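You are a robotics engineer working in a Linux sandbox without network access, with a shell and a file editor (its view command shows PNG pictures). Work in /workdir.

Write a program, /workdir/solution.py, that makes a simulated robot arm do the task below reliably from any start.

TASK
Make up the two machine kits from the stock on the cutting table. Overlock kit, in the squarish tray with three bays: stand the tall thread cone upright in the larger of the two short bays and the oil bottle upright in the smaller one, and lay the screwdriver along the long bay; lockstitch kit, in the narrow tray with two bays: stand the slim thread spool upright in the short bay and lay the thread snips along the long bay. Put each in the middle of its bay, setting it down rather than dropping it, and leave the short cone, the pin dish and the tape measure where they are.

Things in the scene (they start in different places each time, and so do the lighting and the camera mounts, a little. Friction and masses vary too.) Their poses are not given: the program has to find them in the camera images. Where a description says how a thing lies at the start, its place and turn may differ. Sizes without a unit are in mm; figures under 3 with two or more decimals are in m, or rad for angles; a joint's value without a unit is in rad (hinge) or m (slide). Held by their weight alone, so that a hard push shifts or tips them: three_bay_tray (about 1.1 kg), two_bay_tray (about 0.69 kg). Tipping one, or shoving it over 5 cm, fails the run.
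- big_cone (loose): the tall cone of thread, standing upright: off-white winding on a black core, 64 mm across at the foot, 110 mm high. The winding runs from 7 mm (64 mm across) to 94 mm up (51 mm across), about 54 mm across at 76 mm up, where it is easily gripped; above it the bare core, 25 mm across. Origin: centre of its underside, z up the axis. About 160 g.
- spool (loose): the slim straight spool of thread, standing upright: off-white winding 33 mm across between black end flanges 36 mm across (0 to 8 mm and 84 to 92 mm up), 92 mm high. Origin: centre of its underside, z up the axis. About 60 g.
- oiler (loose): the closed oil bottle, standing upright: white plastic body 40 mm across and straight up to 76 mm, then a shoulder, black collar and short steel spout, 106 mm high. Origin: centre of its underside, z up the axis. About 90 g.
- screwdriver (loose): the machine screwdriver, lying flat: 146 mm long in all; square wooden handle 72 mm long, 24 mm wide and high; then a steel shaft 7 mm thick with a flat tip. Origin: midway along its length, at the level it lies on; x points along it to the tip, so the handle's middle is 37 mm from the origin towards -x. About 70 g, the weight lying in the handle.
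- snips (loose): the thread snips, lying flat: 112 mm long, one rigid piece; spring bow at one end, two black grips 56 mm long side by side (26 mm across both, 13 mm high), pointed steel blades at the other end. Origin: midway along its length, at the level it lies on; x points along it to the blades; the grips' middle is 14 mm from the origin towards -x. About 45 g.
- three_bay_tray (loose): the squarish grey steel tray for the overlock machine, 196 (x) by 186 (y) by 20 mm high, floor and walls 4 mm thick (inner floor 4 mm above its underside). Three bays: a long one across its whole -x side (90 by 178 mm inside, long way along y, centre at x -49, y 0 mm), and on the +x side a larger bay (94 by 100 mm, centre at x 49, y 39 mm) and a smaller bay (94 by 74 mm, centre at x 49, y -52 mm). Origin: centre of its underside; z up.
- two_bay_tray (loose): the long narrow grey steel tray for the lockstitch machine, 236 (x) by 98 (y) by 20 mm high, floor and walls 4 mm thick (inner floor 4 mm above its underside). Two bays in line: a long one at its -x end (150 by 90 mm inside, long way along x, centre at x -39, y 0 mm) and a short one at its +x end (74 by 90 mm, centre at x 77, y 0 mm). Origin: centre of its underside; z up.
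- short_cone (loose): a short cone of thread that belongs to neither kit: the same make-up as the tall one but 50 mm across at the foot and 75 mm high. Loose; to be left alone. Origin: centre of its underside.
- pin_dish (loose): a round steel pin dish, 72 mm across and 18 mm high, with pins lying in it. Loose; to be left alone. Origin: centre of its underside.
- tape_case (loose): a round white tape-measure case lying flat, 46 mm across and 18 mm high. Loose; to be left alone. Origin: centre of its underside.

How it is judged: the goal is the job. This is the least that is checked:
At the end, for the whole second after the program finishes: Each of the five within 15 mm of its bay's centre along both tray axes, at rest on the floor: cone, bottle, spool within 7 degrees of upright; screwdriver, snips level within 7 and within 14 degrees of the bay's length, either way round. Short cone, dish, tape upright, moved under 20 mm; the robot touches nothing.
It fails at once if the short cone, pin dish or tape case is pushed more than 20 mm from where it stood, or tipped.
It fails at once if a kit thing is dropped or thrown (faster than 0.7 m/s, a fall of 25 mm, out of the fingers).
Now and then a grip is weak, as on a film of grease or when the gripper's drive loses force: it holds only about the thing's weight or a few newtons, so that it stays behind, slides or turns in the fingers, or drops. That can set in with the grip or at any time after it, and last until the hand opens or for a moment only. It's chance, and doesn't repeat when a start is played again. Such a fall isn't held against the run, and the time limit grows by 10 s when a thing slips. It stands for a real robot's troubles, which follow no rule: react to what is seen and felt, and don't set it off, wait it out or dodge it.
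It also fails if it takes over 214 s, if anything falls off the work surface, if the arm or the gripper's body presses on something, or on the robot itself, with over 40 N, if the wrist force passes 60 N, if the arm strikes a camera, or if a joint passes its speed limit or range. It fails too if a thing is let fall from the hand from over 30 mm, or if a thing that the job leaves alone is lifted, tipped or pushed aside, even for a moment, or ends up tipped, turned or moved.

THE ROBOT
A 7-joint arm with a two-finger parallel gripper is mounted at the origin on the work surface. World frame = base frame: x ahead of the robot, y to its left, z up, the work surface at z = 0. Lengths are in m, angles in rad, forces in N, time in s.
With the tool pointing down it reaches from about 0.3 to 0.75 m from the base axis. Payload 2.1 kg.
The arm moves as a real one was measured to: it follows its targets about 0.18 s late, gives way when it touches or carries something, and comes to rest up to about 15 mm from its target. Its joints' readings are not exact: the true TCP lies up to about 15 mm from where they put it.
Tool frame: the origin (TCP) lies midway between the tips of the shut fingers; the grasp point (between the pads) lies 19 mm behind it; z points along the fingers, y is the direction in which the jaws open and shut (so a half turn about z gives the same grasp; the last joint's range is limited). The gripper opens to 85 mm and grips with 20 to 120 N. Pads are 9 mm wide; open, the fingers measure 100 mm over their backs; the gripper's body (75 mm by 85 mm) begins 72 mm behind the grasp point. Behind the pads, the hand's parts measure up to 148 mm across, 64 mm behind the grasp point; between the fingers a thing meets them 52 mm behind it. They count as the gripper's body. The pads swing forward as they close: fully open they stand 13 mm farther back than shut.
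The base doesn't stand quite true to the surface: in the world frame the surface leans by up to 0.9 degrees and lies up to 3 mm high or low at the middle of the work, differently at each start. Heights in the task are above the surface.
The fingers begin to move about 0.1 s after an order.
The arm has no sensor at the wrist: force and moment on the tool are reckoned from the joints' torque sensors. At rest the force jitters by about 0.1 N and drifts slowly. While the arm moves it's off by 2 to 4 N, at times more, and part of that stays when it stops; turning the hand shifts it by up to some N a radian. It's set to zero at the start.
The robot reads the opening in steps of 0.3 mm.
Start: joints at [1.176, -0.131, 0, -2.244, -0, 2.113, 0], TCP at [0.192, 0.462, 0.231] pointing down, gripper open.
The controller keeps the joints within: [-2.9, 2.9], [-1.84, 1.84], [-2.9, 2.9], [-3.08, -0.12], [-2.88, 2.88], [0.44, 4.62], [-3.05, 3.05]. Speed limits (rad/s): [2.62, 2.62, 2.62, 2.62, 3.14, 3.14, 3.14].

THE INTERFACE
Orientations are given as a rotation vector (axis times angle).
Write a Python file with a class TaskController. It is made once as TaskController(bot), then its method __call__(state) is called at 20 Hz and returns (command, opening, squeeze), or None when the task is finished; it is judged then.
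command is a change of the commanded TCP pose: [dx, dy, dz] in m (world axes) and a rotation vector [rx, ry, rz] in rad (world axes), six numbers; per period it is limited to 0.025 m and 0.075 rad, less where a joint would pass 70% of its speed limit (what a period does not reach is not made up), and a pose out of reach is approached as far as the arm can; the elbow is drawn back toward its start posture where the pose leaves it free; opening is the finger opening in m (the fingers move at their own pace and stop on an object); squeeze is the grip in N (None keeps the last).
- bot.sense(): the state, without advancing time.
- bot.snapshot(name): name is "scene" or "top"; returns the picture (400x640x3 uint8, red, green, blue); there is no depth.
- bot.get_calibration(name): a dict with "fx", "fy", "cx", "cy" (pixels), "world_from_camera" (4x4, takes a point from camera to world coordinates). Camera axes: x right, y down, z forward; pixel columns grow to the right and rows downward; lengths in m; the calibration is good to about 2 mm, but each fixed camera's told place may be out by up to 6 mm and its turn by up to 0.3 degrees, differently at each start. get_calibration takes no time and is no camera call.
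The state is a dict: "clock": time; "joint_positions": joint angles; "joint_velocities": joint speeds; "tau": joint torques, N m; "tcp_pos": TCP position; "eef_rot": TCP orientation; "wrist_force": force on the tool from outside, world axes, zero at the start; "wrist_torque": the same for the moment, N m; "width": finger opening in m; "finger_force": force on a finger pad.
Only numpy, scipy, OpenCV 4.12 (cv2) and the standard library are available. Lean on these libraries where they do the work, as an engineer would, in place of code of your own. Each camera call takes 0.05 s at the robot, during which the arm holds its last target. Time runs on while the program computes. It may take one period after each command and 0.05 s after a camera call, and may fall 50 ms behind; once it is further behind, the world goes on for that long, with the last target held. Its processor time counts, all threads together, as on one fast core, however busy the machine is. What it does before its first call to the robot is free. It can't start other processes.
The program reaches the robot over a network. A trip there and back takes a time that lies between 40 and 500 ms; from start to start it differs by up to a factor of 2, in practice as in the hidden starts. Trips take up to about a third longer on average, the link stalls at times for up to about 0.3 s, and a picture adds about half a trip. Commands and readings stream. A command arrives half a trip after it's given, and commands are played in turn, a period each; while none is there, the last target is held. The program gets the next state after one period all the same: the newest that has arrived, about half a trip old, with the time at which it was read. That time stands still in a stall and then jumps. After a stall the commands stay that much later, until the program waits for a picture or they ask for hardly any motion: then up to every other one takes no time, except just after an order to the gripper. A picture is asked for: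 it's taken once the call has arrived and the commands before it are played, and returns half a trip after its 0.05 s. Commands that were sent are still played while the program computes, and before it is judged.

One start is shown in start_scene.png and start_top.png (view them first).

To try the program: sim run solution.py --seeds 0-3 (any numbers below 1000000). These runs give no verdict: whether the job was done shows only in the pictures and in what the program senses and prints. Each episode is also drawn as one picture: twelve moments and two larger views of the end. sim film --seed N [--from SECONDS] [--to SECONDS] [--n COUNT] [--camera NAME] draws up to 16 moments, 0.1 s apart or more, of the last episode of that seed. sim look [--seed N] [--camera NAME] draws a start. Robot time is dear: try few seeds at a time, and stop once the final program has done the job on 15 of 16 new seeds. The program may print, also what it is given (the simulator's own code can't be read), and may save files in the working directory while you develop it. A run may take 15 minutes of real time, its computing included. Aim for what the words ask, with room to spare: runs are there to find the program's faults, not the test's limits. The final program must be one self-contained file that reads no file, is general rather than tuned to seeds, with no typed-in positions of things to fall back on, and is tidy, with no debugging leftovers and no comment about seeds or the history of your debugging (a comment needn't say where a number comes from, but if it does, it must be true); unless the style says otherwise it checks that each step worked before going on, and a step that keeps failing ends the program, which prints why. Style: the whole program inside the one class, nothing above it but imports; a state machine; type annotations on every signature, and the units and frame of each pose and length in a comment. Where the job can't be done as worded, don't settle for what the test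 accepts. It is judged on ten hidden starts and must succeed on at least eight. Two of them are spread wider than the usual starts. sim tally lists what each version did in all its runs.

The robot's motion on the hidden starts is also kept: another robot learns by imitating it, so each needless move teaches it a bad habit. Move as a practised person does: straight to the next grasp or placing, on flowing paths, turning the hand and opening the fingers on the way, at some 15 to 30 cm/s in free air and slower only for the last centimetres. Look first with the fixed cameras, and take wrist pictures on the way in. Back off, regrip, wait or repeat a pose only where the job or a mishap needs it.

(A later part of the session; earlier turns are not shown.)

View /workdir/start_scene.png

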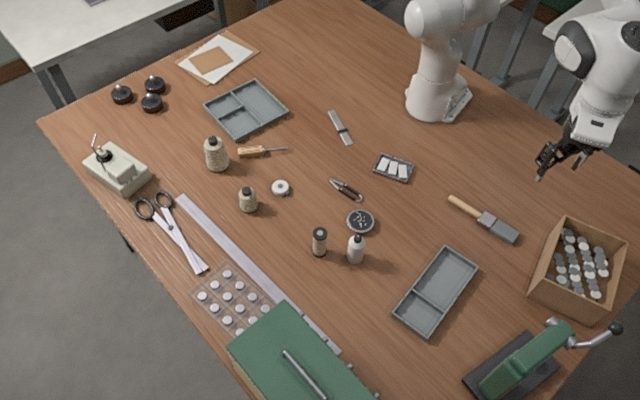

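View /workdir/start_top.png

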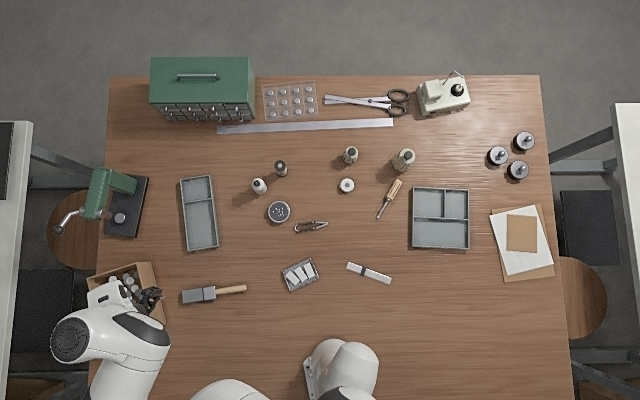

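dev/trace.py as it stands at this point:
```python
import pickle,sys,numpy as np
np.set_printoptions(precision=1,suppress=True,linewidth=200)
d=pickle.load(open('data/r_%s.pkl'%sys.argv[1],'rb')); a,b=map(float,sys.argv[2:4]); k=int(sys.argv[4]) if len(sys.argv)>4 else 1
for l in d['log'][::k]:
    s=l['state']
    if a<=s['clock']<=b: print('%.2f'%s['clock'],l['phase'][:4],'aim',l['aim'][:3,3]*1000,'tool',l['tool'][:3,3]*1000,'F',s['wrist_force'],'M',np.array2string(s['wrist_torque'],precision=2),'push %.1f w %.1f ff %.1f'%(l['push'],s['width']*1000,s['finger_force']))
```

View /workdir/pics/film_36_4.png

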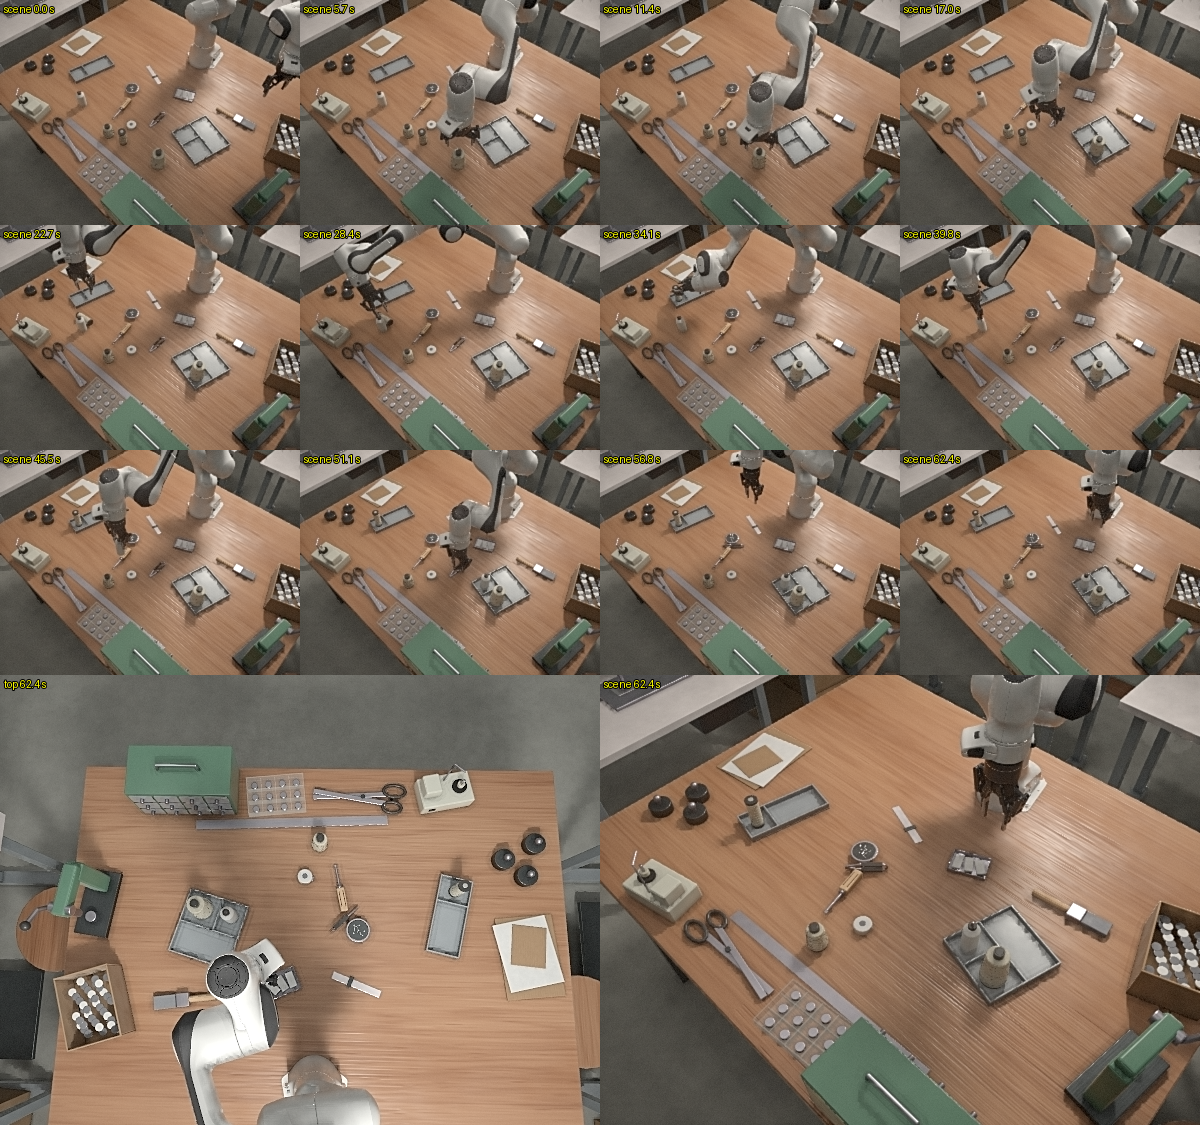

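```bash
cd /workdir && sed -n 770,835p solution.py; echo ......; sed -n 1098,1245p solution.py
```

```bash
cd /workdir && cat dev/logged.py; cat dev/inject.py; cat dev/plan.txt; cat dev/vtest.py; cat dev/endview.py; sim tally
```

```text
        return joints if missed < 0.003 else None

    def _best_job(self, thing: Thing) -> Optional[Job]:
        """The grip and the seat with room for the hand and little turning, within the arm's reach."""
        grips, costs = map(np.array, zip(*self._grips(thing)))
        seats, picks = np.array(self._seats(thing)), self._thing_pose(thing) @ grips
        opening, width = self._opening(thing), self.GRIPS[thing.name][1]

        def crowding(tools: Array) -> Array:
            return sum(self._crowding(tools, opening, t)
                       for t in self.things.values() if t is not thing)

        def strain(tools: Array) -> Array:
            """Cost of crowding, of twisting the wrist, of stretching the arm, and of sticking out
            towards whatever lines the table's far side."""
            twist = np.angle((tools[:, 0, 3] + 1j * tools[:, 1, 3])
                             / (tools[:, 0, 0] + 1j * tools[:, 1, 0]))
            wrist = tools[:, :3, 3] - self.TOOL_LENGTH * tools[:, :3, 2]
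            stretch = np.hypot(np.hypot(*wrist[:, :2].T) - 0.088, wrist[:, 2] - 0.25)
            front = (tools[:, 0, :3] @ self._hand_balls(opening)[:-2, :3].T).max(1) + tools[:, 0, 3]
            return (crowding(tools) + 0.004 * twist ** 4 + 25 * np.maximum(stretch - 0.685, 0)
                    + 10 * np.maximum(front - 0.7, 0))

        def turning(starts: Array, goals: Array) -> Array:
            trace = np.einsum("...ij,...ij", starts[..., :3, :3], goals[..., :3, :3])
            return 0.05 * np.arccos(np.clip((trace - 1) / 2, -1, 1)) ** 2

        if np.min(costs + crowding(picks)) > 0.1:
            opening = width + 0.016
        puts = self._tray_pose(thing) @ seats @ grips[:, None]
        total = ((costs + strain(picks) + turning(self.aim, picks))[:, None]
                 + strain(puts.reshape(-1, 4, 4)).reshape(puts.shape[:2])
                 + turning(picks[:, None], puts))
        reached = {}
        for i, j in zip(*np.unravel_index(np.argsort(total, axis=None), total.shape)):
            if i not in reached:
                reached[i] = self._joints_at(self.joints, self.aim, picks[i])
            if reached[i] is not None and self._joints_at(reached[i], picks[i], puts[i, j]) is not None:
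                return self.Job(thing, grips[i], seats[j], opening, width)
        return None

    def _arc(self, goal: Array, rise: Optional[float], drop: float, bulge: float,
             count: int) -> Array:
        """Tool poses from the aim to a goal: straight up by `rise` m (None: no lift), over in an
        arch and straight down by `drop` m. The hand turns while it crosses."""
        start, up = self.aim[:3, 3], np.array([0, 0, 1.0])
        first, last = start + up * (rise or 0), goal[:3, 3] + up * drop
        second = first + ((last - first) * (0.3, 0.3, 0) if rise is None else up * bulge)
        t = np.linspace(0, 1, count)[:, None]
        arch = ((1 - t) ** 3 * first + 3 * t * (1 - t) ** 2 * second
                + 3 * t ** 2 * (1 - t) * (last + up * bulge) + t ** 3 * last)
        ends = np.linspace(0, 1, count // 4, endpoint=False)[:, None]
        points = np.vstack([start + ends * (first - start), arch,
                            goal[:3, 3] + ends[::-1] * (last - goal[:3, 3])])
        turned = np.vstack([0 * ends, t * t * (3 - 2 * t), 1 + 0 * ends])
        poses = np.tile(np.eye(4), (len(points), 1, 1))
        poses[:, :3, :3] = (Rotation.from_rotvec(turned * self._offset(goal, self.aim)[3:])
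                            .as_matrix() @ self.aim[:3, :3])
        poses[:, :3, 3] = points
        return poses

    def _route(self, goal: Array, balls: Array, columns: Array, rise: Optional[float],
               drop: float) -> Array:
        """The shortest arc to a goal, rising and dropping at least as told, that clears all."""
        table = min(self._on_table(p[:2, 3], 0, np.eye(3), self.belief)[2, 3] for p in (self.aim, goal))
        columns = np.vstack([columns, (0, 0, 0, 0, 2, table)])
......
        return self.Phase.REACH if self.job else self._fail(f"the {thing.name} is out of reach")

    def _reach(self) -> Steps:
        job, thing = self.job, self.job.thing

        def grasp() -> Array:
            return self._thing_pose(thing) @ job.grip

        def around_it() -> bool:
            error = self._offset(self.aim, self._tool())
            return bool(np.hypot(*error[:2]) < 0.003 and error[2] > -0.008)

        drop = self._columns(thing)[:, 5].max() + 0.012 - grasp()[2, 3]
        hover = 0.0 if self.hand_seen else drop + 0.025
        balls = np.vstack([self._hand_balls(self.opening), self._hand_balls(job.opening)])
        rise = self._way_out()
        poses = self._pace(self._route(self._raised(grasp(), hover), balls, self._surroundings(),
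                                       rise, 0.005 if hover else drop), 0.025)
        clear = int(np.argmax(poses[:, 2, 3] > self.aim[2, 3] + rise)) if rise else 0
        arrived = yield from self._follow(poses[:clear], self._bumped)
        if arrived:
            self.opening = job.opening
            arrived = yield from self._follow(poses[clear:], self._bumped)
        if arrived and hover:  # the joint readings can't be trusted until the hand has been seen
            yield from self._follow([self.aim] * 3)
            self.hand_seen = self._look(*self.CAMERAS)
            poses = self._pace(self._arc(grasp(), None, drop, 0.008, 60), 0.025)
            arrived = yield from self._follow(poses, self._bumped)
        if arrived:
            yield from self._wait(around_it, 1.5)
        yield from self._ease_off()
        if np.linalg.norm((self._tool() - grasp())[:3, 3]) > 0.016:
            print(f"Could not get the fingers around the {thing.name}.")
            return self.Phase.SEARCH
        return self.Phase.GRIP

    def _grip(self) -> Steps:
        job, thing = self.job, self.job.thing
        for _ in range(2):
            self.opening = 0.0
            yield self._command(self.aim)
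            self._look(*self.CAMERAS)
            firm = yield from self._wait(lambda: self.state["finger_force"] > self.SQUEEZE / 2, 0.7)
            width = self.state["width"]
            if firm and abs(width - job.width) < 0.007:
                job.width = width
                self._check_placed()
                return self.Phase.CARRY
            print(f"Bad grip on the {thing.name}: {width * 1000:.0f} mm, "
                  f"{self.state['finger_force']:.0f} N.")
            if not (yield from self._open()):
                return self._fail("the fingers do not open")
            if abs(width - job.width) >= 0.007:
                break
        return self.Phase.INSPECT

    def _check_placed(self) -> None:
        """Looks in the latest pictures for the things set down before, where the arm allows."""
        for thing in list(self.unchecked):
            cameras = [c for c in self.CAMERAS if self._in_view(c, self._middle(thing))]
            if self._confirm(thing, cameras):
                self.unchecked.remove(thing)
                thing.placed = self._in_bay(thing)
            elif "top" in cameras:
                self.amiss = True

    def _carry(self) -> Steps:
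        job, thing = self.job, self.job.thing
        source, tool = self.aim, self._tool()
        # The thing sits where the tool stood when it closed, but centred between the jaws.
        missed = (np.linalg.inv(self._thing_pose(thing)) @ tool - job.grip)[:3, 3]
        job.grip[:3, 3] += missed - job.grip[:3, 1] * (missed @ job.grip[:3, 1])
        goal = self._tray_pose(thing) @ job.seat @ job.grip

        def distance(pose: Array) -> float:
            return float(np.linalg.norm((pose - self.aim)[:2, 3]))

        def troubled() -> bool:
            return self._slipping() or self._bumped()

        job.delivered = True
        if not (yield from self._take_to(goal, 0.0, troubled)):
            print(f"The {thing.name} {'slipped' if self._slipping() else 'met something'}.")
            job.slipped = True
            if not self._bumped() and self.aim[2, 3] > goal[2, 3] + 0.02:
                yield from self._brake()
            job.delivered = distance(goal) <= distance(source)
            goal = goal if job.delivered else source
            if distance(goal) > 0.01:
                yield from self._take_to(goal, 0.045, self._lost)
        if not self._lost():
            yield from self._set_down(goal)
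        if self._lost():
            print(f"Lost the {thing.name}.")
            job.slipped, job.delivered = True, job.delivered and distance(goal) < 0.01
        return self.Phase.RELEASE

    def _release(self) -> Steps:
        job, thing = self.job, self.job.thing
        if not (yield from self._open()):
            return self._fail("the fingers do not open")
        if job.delivered:
            rest = self.things[self.BAYS[thing.name][0]].rest @ job.seat[:3, :3]
            self._put(thing, (self._tray_pose(thing) @ job.seat)[:2, 3], self.FLOOR, rest, 0.005)
            thing.placed = True
            self.unchecked.append(thing)
        if self.amiss:
            return self.Phase.SEARCH
        return self.Phase.INSPECT if job.slipped or self._all_placed() else self.Phase.CHOOSE

    def _all_placed(self) -> bool:
        return all(self.things[name].placed for name in self.BAYS)

    def _inspect(self) -> Steps:
        """Lifts the hand off the last thing and looks at it; at the end, at all five."""
        rise = self._columns(self.job.thing)[:, 5].max() + 0.08 - self.aim[2, 3]
        if rise > 0.005:
            yield from self._follow(self._line(self._raised(self.aim, rise), 0.04))
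        yield from self._follow([self.aim] * 3)
        self._look(*self.CAMERAS)
        for thing in map(self.things.get, self.BAYS) if self._all_placed() else [self.job.thing]:
            cameras = ["top", "scene"] if self._in_view("top", self._middle(thing)) else ["scene"]
            if self._confirm(thing, cameras):
                thing.placed = self._in_bay(thing)
            elif thing is self.job.thing or thing in self.unchecked or "top" in cameras:
                return self.Phase.SEARCH
        return self.Phase.DONE if self._all_placed() else self.Phase.CHOOSE

    def _search(self) -> Steps:
        """Draws the arm back out of both cameras' way and finds every thing again."""
        side = np.sign(self.aim[1, 3]) or 1.0
        for bearing in (0.25 * side, -0.5 * side):
            yaw = np.arctan2(self.aim[1, 0], self.aim[0, 0])
            goal = self._pose(self._turn(z=yaw) @ self._turn(x=np.pi),
                              (0.33 * np.cos(bearing), 0.33 * np.sin(bearing), 0.22))
            path = self._route(goal, self._hand_balls(self.opening), self._surroundings(),
                               max(0.12 - self.aim[2, 3], 0.0), 0.0)
            yield from self._follow(self._pace(path, 0.04))
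            yield from self._follow([self.aim] * 3)
            self._look(*self.CAMERAS)
            moved = [t for t in self.things.values() if not self._confirm(t, ["top"])]
            missing = [t.name for t in moved if t.name in self.BAYS and not self._refind(t)]
            if not missing:
                for name in self.BAYS:
                    self.things[name].placed = self._in_bay(self.things[name])
                self.queue, self.unchecked, self.amiss = [], [], False
                return self.Phase.DONE if self._all_placed() else self.Phase.CHOOSE
        return self._fail(f"can't find the {' or the '.join(missing)} again")
```

```text
import pickle, time, numpy as np
_ns={"__name__":"sol"}
import sys,types
_m=types.ModuleType("sol"); sys.modules["sol"]=_m
exec(compile(open("/workdir/solution.py").read(),"solution.py","exec"),_m.__dict__)
np.set_printoptions(precision=1,suppress=True,linewidth=200)
class Spy:
    def __init__(s,bot): s.b=bot; s.shots=[]; s.last=None
    def get_calibration(s,n): return s.b.get_calibration(n)
    def sense(s): return s.b.sense()
    def snapshot(s,n):
        im=s.b.snapshot(n); st=s.b.sense()
        if n=="top" or not s.shots or "scene" in s.shots[-1]: s.shots.append({})
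        s.shots[-1][n]=im; s.shots[-1][n+"_s"]=st
        return im
class TaskController(_m.TaskController):
    def __init__(s,bot):
        s.spy=Spy(bot); s.log=[]; s.ph=None; s.msg=[]
        super().__init__(s.spy)
    def _fuse(s,m,seen,noise):
        e=seen-m(s.belief); ok=super()._fuse(m,seen,noise); s.msg.append("%s%s"%(e,"" if ok else "!")); return ok
    def _look(s,*c):
        s.msg=[]; a=s.aim[:3,3].copy(); r=super()._look(*c)
        if not r or "!" in "".join(s.msg) or np.linalg.norm(s.aim[:3,3]-a)>.0015: print("      look",r," ".join(s.msg),"step",(s.aim[:3,3]-a)*1000)
        return r
    def _settle(s,*a,**k):
        r=super()._settle(*a,**k); s.lastscore=r[0]; return r
    def say(s,what,t,r):
        if t.name in s.BAYS:
            P=np.linalg.inv(s._tray_pose(t))@s._thing_pose(t)
            print("     ",what,t.name,r,"%.2f"%s.lastscore,(P[:2,3]-s.BAYS[t.name][1])*1000,"yaw %.1f"%np.degrees(np.arctan2(P[1,0],P[0,0])) if t.turns else "up %.1f"%P[2,2],s._thing_pose(t)[:2,3]*1000)
        elif not r: print("     ",what,t.name,r,"%.2f"%s.lastscore)
    def _refind(s,t):
        r=super()._refind(t); s.say("refind",t,r); return r
    def _confirm(s,t,c):
        r=super()._confirm(t,c)
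        if not r or s.phase.name!="GRIP": s.say("confirm%s"%c,t,r)
        return r
    def __call__(s,state):
        t=time.process_time(); c=super().__call__(state); t=time.process_time()-t
        if s.phase!=s.ph:
            s.ph=s.phase
            if s.ph.name not in ("REACH","GRIP"): print("%.1f"%s.state["clock"],s.ph.name,s.job and s.job.thing.name,"err",s._offset(s.trail[-2][0],s._tool())[:3]*1000,"w %.1f ff %.0f push %.1f cpu %.2f"%(s.state["width"]*1000,s.state["finger_force"],s._push(),t))
        s.log.append(dict(state=state,phase=s.phase.name,aim=s.aim,sent=s.sent,tool=s._tool(),opening=s.opening,push=s._push(),trim=s.trim,joints=s.joints,thing=s.job and s.job.thing.name,cpu=t))
        if c is None:
            k=int(abs(s.lenses["top"]["world_from_camera"][0,3])*1e8)%1000000; print("id",k,"joints",s.belief[15:22]*1000)
            pickle.dump(dict(shots=s.spy.shots,log=s.log,cal=s.lenses),open("/workdir/data/r_%d.pkl"%k,"wb"))
        return c
import sys,types,numpy as np
_l=types.ModuleType("lg"); sys.modules["lg"]=_l
exec(compile(open("/workdir/dev/logged.py").read(),"logged.py","exec"),_l.__dict__)
class TaskController(_l.TaskController):
    """Lets chosen things go during their first carry, to exercise the recovery."""
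    PLAN=eval(open("/workdir/dev/plan.txt").read())
    n=0; done=None
    def __call__(s,state):
        c=super().__call__(state)
        if s.done is None: s.done={}
        if c is not None and s.phase.name=="CARRY":
            nm=s.job.thing.name
            if nm in s.PLAN and s.job.thing.tries==1:
                k=s.done[nm]=s.done.get(nm,0)+1; a,n=s.PLAN[nm]
                if a<=k<a+n: return c[0],s.job.width+.006,c[2]
        return c
{"oiler":(1,14),"snips":(22,5),"spool":(30,5)}
import sys,time,pickle,glob
src=open('solution.py').read()
import sys; sys.path.insert(0,'.'); from solution import *
cv2.setNumThreads(1)
np.set_printoptions(precision=2,suppress=True,linewidth=220)
class V(TaskController):
    def __init__(s,cal):
        s.lenses=cal; s.things=s._make_things(); s.belief=np.zeros(42); s.doubt=np.diag(np.r_[s.PRIOR,[1]*20]**2); s.pictures={}; s.meas=[]; s.sc=[]
    def _fuse(s,m,seen,noise):
        e=seen-m(s.belief); ok=super()._fuse(m,seen,noise); s.meas.append((m,seen,e,ok,s.last)); return ok
    def _match(s,*a,**k):
        r=super()._match(*a,**k); s.last=r[0]; return r
    def _sight_thing(s,c,t,*a):
        n=len(s.meas); r=super()._sight_thing(c,t,*a)
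        s.sc.append((t.name,c,s.last,r,s.meas[-1] if len(s.meas)>n else None)); return r
def draw(v,im,cam,items,K=3):
    im=cv2.resize(im[...,::-1],None,fx=K,fy=K,interpolation=cv2.INTER_CUBIC)
    for parts,pose in items:
        for c,_ in parts:
            u=v._project(cam,v._apply(pose,c),v.belief)
            cv2.polylines(im,[cv2.convexHull(np.round(((u+.5)*K-.5)*16).astype('i4'))],True,(0,255,0),1,cv2.LINE_AA,4)
    return im
if __name__=="__main__":
    ims=[];R={}
    for f in sorted(glob.glob('data/s_*.pkl')):
        d=pickle.load(open(f,'rb')); t=time.process_time()
        v=V({n:d[n+'_cal'] for n in('top','scene')}); v.pictures={n:v._digest(d[n]) for n in v.CAMERAS}
        miss=v._survey_table(); t=time.process_time()-t
        sc={(n,c):(x,r,m) for n,c,x,r,m in v.sc}
        print(f[-7:-4],miss,' '.join('%s %.2f%s %.2f%s'%(n[:3],sc[n,'top'][0],' !'[not sc[n,'top'][1]],sc[n,'scene'][0],' !'[not sc[n,'scene'][1]]) for n in v.things if (n,'top') in sc),round(t,2))
        print('       margin',' '.join('%s %.2f      '%(n[:3],-np.diff(sorted([r[0] for r in v.rivals if r[3].name==n],reverse=True)[:2])[0]) for n in v.things))
        for k,(x,r,m) in sc.items():
            if m: R.setdefault(k,[]).append(m[1]-m[0](v.belief))
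        im=draw(v,d['top'],'top',[(t.parts[-1:] if not t.turns else t.parts,v._thing_pose(t)) for t in v.things.values() if t.found],1)
        for t in v.things.values():
            if t.found: cv2.putText(im,t.name[:3],tuple(v._project('top',v._thing_pose(t)[:3,3],v.belief).astype(int).tolist()),0,.35,(0,255,255))
        ims.append(im[90:320,130:520])
    for k,r in R.items(): print(k,np.mean(r,0),np.std(r,0),np.abs(r).max())
    cv2.imwrite('pics/all.png',np.vstack([np.hstack(ims[i:i+4]) for i in range(0,24,4)]))
import sys; sys.path.insert(0,'dev')
from vtest import *
rows=[]
for k in sys.argv[1:]:
    d=pickle.load(open(f'data/r_{k}.pkl','rb')); v=V(d['cal']); s=d['shots'][0]
    v.pictures={n:v._digest(s[n]) for n in v.CAMERAS}; v._survey_table(); s=d['shots'][-1]; row=[]
    for cam in v.CAMERAS:
        for tn in('three_bay_tray','two_bay_tray'):
            items=[]
            for name,b in v.BAYS.items():
                if b[0]==tn:
                    t=v.things[name]; items+=[(t.parts[-3:-2] if t.turns else t.parts[-1:],v._tray_pose(t)@S) for S in v._seats(t)[:2 if t.turns else 1]]
            im=draw(v,s[cam],cam,items,4); u=v._project(cam,v._thing_pose(v.things[tn])[:3,3]+[0,0,.03],v.belief)
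            row.append(v._crop(im,np.round(u*4-200),(400,400)))
    rows.append(np.hstack(row))
cv2.imwrite('pics/f.png',np.vstack(rows))
version 1, dev/probe.py: 2 runs, on seeds 0-1; peak wrist force 0 N, highest fall 0 mm, largest shift of a thing to be left alone 0 mm
version 2, dev/probe2.py: 2 runs, on seeds 0-1; peak wrist force 1 N, highest fall 0 mm, largest shift of a thing to be left alone 0 mm
version 3, dev/probe.py: 24 runs, on seeds 0-23; peak wrist force 0 N, highest fall 0 mm, largest shift of a thing to be left alone 0 mm
version 4, dev/probe3.py: 1 runs, on seeds 0; peak wrist force 1 N, highest fall 0 mm, largest shift of a thing to be left alone 0 mm
version 5, dev/logged.py: 2 runs, on seeds 0-1; peak wrist force 15 N, highest fall 0 mm, largest shift of a thing to be left alone 0 mm
version 6, dev/logged.py: 4 runs, on seeds 2-3,11,14; peak wrist force 15 N, highest fall 0 mm, largest shift of a thing to be left alone 0 mm
version 7, dev/inject.py: 1 runs, on seeds 4; peak wrist force 12 N, highest fall 69 mm, largest shift of a thing to be left alone 1 mm
The program as it stands hasn't run.
```

```bash
cd /workdir && export OPENBLAS_NUM_THREADS=1 && cat > dev/t20.py <<'E'
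import sys; sys.path.insert(0,'dev')
from vtest import *
d=pickle.load(open('data/r_122981.pkl','rb')); v=V(d['cal']); s=d['shots'][0]
v.pictures={n:v._digest(s[n]) for n in v.CAMERAS}; v._survey_table(); v.first_picture=v.pictures['top']
s=d['shots'][-1]
c=v._thing_pose(v.things['screwdriver'])[:3,3]*.5+.5*v._thing_pose(v.things['pin_dish'])[:3,3]
row=[]
for cam in v.CAMERAS:
    u=v._project(cam,c,v.belief)
    im=cv2.resize(s[cam][...,::-1],None,fx=6,fy=6,interpolation=cv2.INTER_CUBIC)
    row.append(v._crop(im,np.round(u*6-300),(600,600)))
cv2.imwrite('pics/f.png',np.hstack(row))
E
python3 dev/t20.py; python3 dev/trace.py 122981 48 56 2 | head -90
```

View /workdir/pics/f.png

```text
48.00 REAC aim [460.2 255.5  76.7] tool [459.8 256.4  39.5] F [1.4 3.3 0.6] M [ 0.5  -0.19 -0.07] push 0.3 w 69.9 ff 0.0
48.10 REAC aim [460.2 255.5 100.7] tool [459.9 256.2  39.5] F [1.3 3.3 0.2] M [ 0.51 -0.17 -0.07] push 0.2 w 69.9 ff 0.0
48.20 REAC aim [460.2 255.5 122.4] tool [460.  255.7  41.5] F [ 0.3  3.4 -2. ] M [ 0.6  -0.08 -0.11] push -1.5 w 69.9 ff 0.0
48.30 REAC aim [460.2 255.5 137.7] tool [459.4 254.5  49.3] F [ 0.6  3.9 -3. ] M [ 0.73 -0.15 -0.13] push -2.6 w 69.9 ff 0.0
48.40 REAC aim [460.3 253.1 146.3] tool [459.9 254.   64.4] F [ 1.7  3.6 -2. ] M [ 0.65 -0.3  -0.07] push -2.4 w 69.9 ff 0.0
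48.50 REAC aim [460.7 243.1 147.8] tool [461.3 254.2  86.3] F [ 2.7  3.9 -1.5] M [ 0.69 -0.43 -0.05] push -1.7 w 67.5 ff 0.0
48.60 REAC aim [461.3 227.2 142.5] tool [462.6 255.  110.9] F [1.6 3.5 0.2] M [ 0.57 -0.25 -0.07] push -1.2 w 52.9 ff 0.0
48.70 REAC aim [462.1 206.7 131.7] tool [462.6 255.5 132.3] F [ 1.6  4.7 -0.4] M [ 0.82 -0.29 -0.1 ] push -0.7 w 50.2 ff 0.0
48.80 REAC aim [463.  184.4 117.1] tool [461.6 254.1 146.4] F [ 0.8  6.2 -0.2] M [ 0.99 -0.19 -0.15] push -1.1 w 50.2 ff 0.0
48.90 REAC aim [463.9 163.  101. ] tool [461.8 247.8 151.8] F [1.4 6.4 1. ] M [ 0.97 -0.23 -0.14] push 0.3 w 50.2 ff 0.0
48.99 REAC aim [464.7 142.6  83.7] tool [460.5 235.2 148.6] F [0.9 4.6 1.8] M [ 0.66 -0.1  -0.11] push 1.5 w 50.2 ff 0.0
49.10 REAC aim [465.4 124.4  65.8] tool [460.4 215.1 137.5] F [0.1 6.4 1.4] M [ 0.92  0.04 -0.21] push 2.9 w 50.2 ff 0.0
49.19 REAC aim [466.  111.6  50.6] tool [461.4 194.5 124.5] F [1.2 4.8 0.4] M [ 0.76 -0.23 -0.13] push 2.7 w 50.2 ff 0.0
49.30 REAC aim [466.3 103.9  38.1] tool [463.9 169.5 106.3] F [1.8 5.4 1.3] M [ 0.83 -0.22 -0.17] push 3.4 w 50.2 ff 0.0
49.40 REAC aim [466.4 100.9  27.6] tool [466.1 147.7  87.9] F [2.2 4.5 2.7] M [ 0.63 -0.2  -0.13] push 4.1 w 50.2 ff 0.0
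49.49 REAC aim [466.4 100.9  19.4] tool [467.5 129.9  71. ] F [2.6 4.5 0.2] M [ 0.73 -0.38 -0.14] push 2.6 w 50.2 ff 0.0
49.60 REAC aim [466.4 100.9  13.3] tool [468.3 113.3  52.4] F [ 3.2  4.7 -0. ] M [ 0.79 -0.48 -0.15] push 0.7 w 50.2 ff 0.0
49.70 REAC aim [466.4 100.9   8.8] tool [468.6 103.3  38. ] F [1.8 4.1 1.2] M [ 0.67 -0.19 -0.18] push 0.9 w 50.2 ff 0.0
49.80 REAC aim [466.4 100.9   5.5] tool [468.9  98.8  26.6] F [1.9 3.8 1.2] M [ 0.61 -0.2  -0.15] push 0.6 w 50.2 ff 0.0
49.90 REAC aim [466.4 100.9   4.2] tool [468.8  98.2  17.8] F [1.1 4.8 1.4] M [ 0.71 -0.13 -0.17] push 0.4 w 50.2 ff 0.0
50.00 REAC aim [466.4 100.9   4.2] tool [468.6  98.1  11.2] F [1.4 4.1 1.4] M [ 0.62 -0.14 -0.15] push -0.1 w 50.2 ff 0.0
50.10 REAC aim [466.4 100.9   4.2] tool [468.6  98.1   6.6] F [1.1 3.7 1.3] M [ 0.55 -0.13 -0.14] push -0.3 w 50.2 ff 0.0
50.20 REAC aim [466.4 100.9   4.2] tool [469.   98.1   3.4] F [0.8 3.8 1.3] M [ 0.58 -0.09 -0.15] push -0.1 w 50.2 ff 0.0
50.29 REAC aim [466.4 100.9   4.2] tool [469.5  98.3   1.8] F [0.7 3.6 0.8] M [ 0.58 -0.07 -0.16] push -0.4 w 50.2 ff 0.0
50.40 REAC aim [466.4 100.9   4.2] tool [469.8  98.7   1.2] F [0.5 3.9 0.3] M [ 0.62 -0.06 -0.17] push -0.9 w 50.2 ff 0.0
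50.50 REAC aim [466.4 100.9   4.2] tool [470.   99.3   1.3] F [ 0.7  3.7 -0.2] M [ 0.61 -0.13 -0.14] push -1.3 w 50.2 ff 0.0
50.59 REAC aim [466.4 100.9   4.2] tool [470.1  99.7   1.3] F [ 0.8  3.7 -0.2] M [ 0.62 -0.13 -0.15] push -1.4 w 50.2 ff 0.0
50.69 REAC aim [466.4 100.9   4.2] tool [470.  100.2   1.3] F [ 0.9  3.5 -0.4] M [ 0.6  -0.17 -0.13] push -1.7 w 50.2 ff 0.0
50.80 REAC aim [466.4 100.9   4.2] tool [470.  100.7   1.3] F [ 0.8  3.4 -0.7] M [ 0.58 -0.17 -0.13] push -1.9 w 50.2 ff 0.0
50.90 REAC aim [466.4 100.9   4.2] tool [469.9 101.    1.3] F [ 1.2  3.2 -1.1] M [ 0.57 -0.25 -0.11] push -2.3 w 50.2 ff 0.0
51.00 REAC aim [466.4 100.9   4.2] tool [469.9 101.3   1.4] F [ 1.4  3.2 -1.1] M [ 0.56 -0.28 -0.09] push -2.4 w 50.2 ff 0.0
51.10 REAC aim [466.4 100.9   4.2] tool [469.9 101.4   1.4] F [ 1.6  3.1 -1.1] M [ 0.57 -0.31 -0.09] push -2.3 w 50.2 ff 0.0
51.19 REAC aim [466.4 100.9   4.2] tool [469.9 101.5   1.4] F [ 1.7  3.3 -1.1] M [ 0.58 -0.32 -0.09] push -2.0 w 50.2 ff 0.0
51.30 REAC aim [466.4 100.9   4.2] tool [469.9 101.6   1.4] F [ 1.7  3.3 -1.2] M [ 0.58 -0.31 -0.09] push -1.6 w 50.2 ff 0.0
51.40 GRIP aim [466.4 100.9   4.2] tool [469.9 101.7   1.4] F [ 1.7  3.2 -1. ] M [ 0.58 -0.31 -0.09] push -1.0 w 50.2 ff 0.0
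52.12 CARR aim [466.5 101.1   9.4] tool [471.6  96.6   4. ] F [2.2 1.8 2.1] M [-0.11 -0.35 -0.13] push 2.4 w 23.5 ff 46.1
52.23 CARR aim [466.5 101.1  21.1] tool [471.6  96.6   4. ] F [2.1 1.8 2.4] M [-0.11 -0.35 -0.13] push 2.9 w 23.5 ff 46.2
52.33 CARR aim [466.2  97.   35.3] tool [471.6  96.6   4. ] F [2.4 1.8 2.3] M [-0.11 -0.36 -0.13] push 3.0 w 23.5 ff 46.2
52.42 CARR aim [465.   82.1  48.8] tool [471.4  96.7   4. ] F [ 3.8  3.1 -0. ] M [ 0.47 -0.71 -0.11] push 2.5 w 23.5 ff 45.8
52.52 CARR aim [463.1  58.8  60.2] tool [467.2  99.1   5. ] F [ 2.9  3.5 -2.7] M [ 0.64 -0.49 -0.07] push -0.9 w 23.5 ff 45.5
52.62 CARR aim [461.1  33.3  68.5] tool [460.9 101.3  11. ] F [ 1.8  4.  -2.8] M [ 0.67 -0.35 -0.08] push -1.4 w 23.5 ff 45.5
52.72 CARR aim [459.1   7.2  74.9] tool [457.5 100.9  22.1] F [ 1.6  3.1 -0.8] M [ 0.47 -0.23 -0.06] push -0.4 w 23.5 ff 45.5
52.83 CARR aim [457.  -19.2  79.9] tool [455.6  94.4  38.9] F [ 1.8  6.9 -0.4] M [ 1.   -0.27 -0.17] push 0.7 w 23.5 ff 45.5
52.92 CARR aim [454.9 -45.8  83.8] tool [455.4  79.3  52.7] F [ 1.4  7.1 -1.4] M [ 1.08 -0.29 -0.2 ] push 0.1 w 23.5 ff 45.5
53.02 CARR aim [452.7 -72.5  86.9] tool [456.   51.8  65.7] F [ 0.1  5.5 -0.6] M [ 0.85 -0.05 -0.21] push -2.9 w 23.5 ff 45.5
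53.12 CARR aim [450.6 -99.2  89.3] tool [456.2  22.3  73.8] F [ 1.6  5.2 -1.3] M [ 0.86 -0.33 -0.17] push -3.1 w 23.5 ff 45.5
53.23 CARR aim [ 448.5 -126.    90.9] tool [455.4  -7.8  78.8] F [ 2.   4.9 -0.2] M [ 0.8  -0.3  -0.19] push -2.5 w 23.5 ff 45.5
53.33 CARR aim [ 446.4 -152.8   91.9] tool [453.1 -36.3  81.6] F [1.6 5.  0.5] M [ 0.8  -0.23 -0.19] push -0.7 w 23.5 ff 45.5
53.42 CARR aim [ 444.6 -175.7   92.4] tool [451.9 -63.3  84.4] F [2.9 5.  0.4] M [ 0.79 -0.38 -0.17] push 1.2 w 25.9 ff 4.2
53.52 CARR aim [ 444.  -183.    92.5] tool [451.4 -90.1  88.2] F [2.2 6.1 2.6] M [ 0.9  -0.23 -0.22] push 3.1 w 29.4 ff 0.0
53.62 CARR aim [ 444.  -183.    97.6] tool [ 451.1 -115.    90.7] F [1.8 6.9 0.7] M [ 1.07 -0.26 -0.29] push 2.4 w 29.4 ff 0.0
53.73 CARR aim [ 444. -183.  109.] tool [ 450.  -144.4   91.8] F [ 1.2  6.8 -1.7] M [ 1.14 -0.26 -0.33] push -0.3 w 19.7 ff 0.0
53.83 CARR aim [ 444.  -183.   126.3] tool [ 447.6 -168.8   91.6] F [ 1.1  4.9 -0.1] M [ 0.89 -0.18 -0.31] push 0.5 w 4.8 ff 0.0
53.92 RELE aim [ 444.  -183.   126.3] tool [ 446.7 -182.8  115.1] F [ 1.5  3.6 -0.4] M [ 0.72 -0.25 -0.24] push 0.3 w 0.0 ff 0.0
54.34 RELE aim [ 444.  -183.   126.3] tool [ 447.8 -182.2  124.3] F [ 1.1  4.5 -0.4] M [ 0.76 -0.23 -0.2 ] push 0.2 w 27.3 ff 0.0
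54.44 INSP aim [ 444.  -183.   126.3] tool [ 447.4 -182.3  128. ] F [ 1.4  4.6 -0.8] M [ 0.78 -0.3  -0.2 ] push -0.5 w 42.2 ff 0.0
54.54 SEAR aim [ 444.  -183.   128.1] tool [ 446.8 -183.9  128.4] F [ 1.6  4.8 -1.5] M [ 0.82 -0.31 -0.22] push -1.0 w 49.8 ff 0.0
55.35 SEAR aim [ 442.2 -181.5  136. ] tool [ 446.8 -183.9  128.4] F [ 1.2  5.6 -0.6] M [ 0.91 -0.23 -0.26] push -1.2 w 50.2 ff 0.0
55.45 SEAR aim [ 436.1 -176.5  148.1] tool [ 446.8 -183.9  128.5] F [ 1.2  5.6 -0.8] M [ 0.91 -0.23 -0.25] push -1.3 w 50.2 ff 0.0
55.55 SEAR aim [ 424.9 -167.5  163.2] tool [ 446.7 -183.9  128.4] F [ 1.2  5.6 -0.9] M [ 0.92 -0.23 -0.25] push -0.9 w 50.2 ff 0.0
55.65 SEAR aim [ 409.4 -154.8  179.7] tool [ 446.4 -184.2  128.9] F [ 1.7  5.3 -1.2] M [ 0.86 -0.3  -0.22] push -0.8 w 50.2 ff 0.0
55.75 SEAR aim [ 392.5 -141.   194.9] tool [ 444.  -183.3  132.2] F [ 2.7  4.4 -1.8] M [ 0.77 -0.42 -0.2 ] push -1.5 w 50.2 ff 0.0
55.85 SEAR aim [ 374.8 -126.6  208.4] tool [ 437.5 -179.1  139.6] F [ 2.8  4.1 -0.5] M [ 0.68 -0.38 -0.17] push -0.9 w 50.2 ff 0.0
55.95 SEAR aim [ 358.3 -113.1  219. ] tool [ 427.2 -171.3  152.5] F [ 3.1  3.3 -0.9] M [ 0.59 -0.47 -0.12] push -0.6 w 50.2 ff 0.0
```

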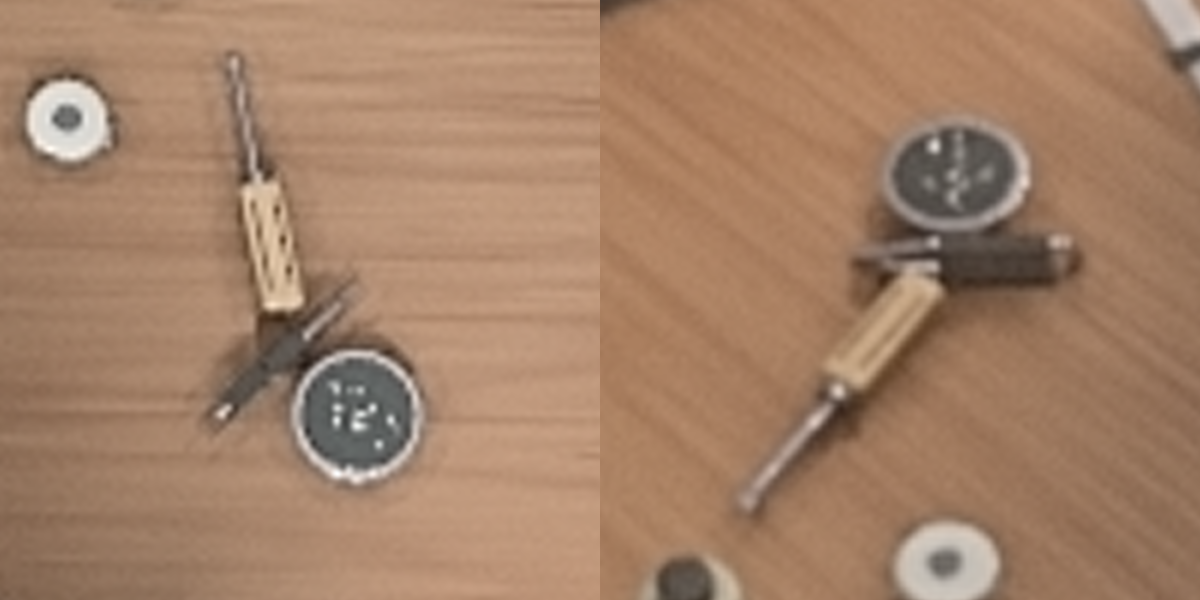

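```bash
cd /workdir && cat > dev/t21.py <<'E'
import pickle,glob,numpy as np
np.set_printoptions(precision=2,suppress=True,linewidth=220)
for f in sorted(glob.glob('data/r_*.pkl')):
    d=pickle.load(open(f,'rb'))
    print(f,np.array([np.abs(s[k]['joint_velocities']).max() for s in d['shots'] for k in('top_s','scene_s') if k in s]))
E
python3 dev/t21.py; sim run --help | head -30
```

```text
data/r_122981.pkl [0.   0.   0.05 0.   0.03 0.01 0.07 0.01 0.   0.   0.   0.06 0.03 0.01 0.22 0.02 0.   0.03 0.   0.05 0.   0.15 0.03 0.01 0.08 0.01 0.   0.02 0.01 0.07 0.06 0.   0.26 0.04 0.   0.02 0.   0.07 0.  ]
data/r_328042.pkl [0.   0.   0.06 0.   0.19 0.   0.03 0.01 0.   0.01 0.03 0.   0.06 0.01 0.   0.01 0.01 0.   0.03 0.05 0.  ]
data/r_364808.pkl [0.   0.   0.06 0.01 0.04 0.01 0.05 0.01 0.01 0.   0.   0.   0.04 0.01 0.   0.04 0.   0.01 0.05 0.04 0.  ]
data/r_525605.pkl [0.   0.   0.05 0.   0.04 0.   0.04 0.01 0.   0.03 0.06 0.   0.07 0.01 0.   0.05 0.01 0.   0.05 0.02 0.  ]
data/r_59871.pkl [0.   0.   0.09 0.01 0.01 0.   0.03 0.01 0.   0.04 0.01 0.06 0.06 0.01 0.01 0.03 0.01 0.04 0.05 0.04 0.  ]
data/r_610055.pkl [0.   0.   0.07 0.01 0.03 0.02 0.01 0.   0.01 0.03 0.05 0.   0.04 0.03 0.04 0.03 0.01 0.   0.01 0.04 0.  ]
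data/r_773286.pkl [0.   0.   0.07 0.   0.03 0.   0.03 0.   0.   0.05 0.04 0.   0.04 0.   0.   0.04 0.01 0.   0.04 0.02 0.  ]
usage: sim run [-h] [--seeds SEEDS] [--film] program

positional arguments:
  program

options:
  -h, --help     show this help message and exit
  --seeds SEEDS
  --film
```

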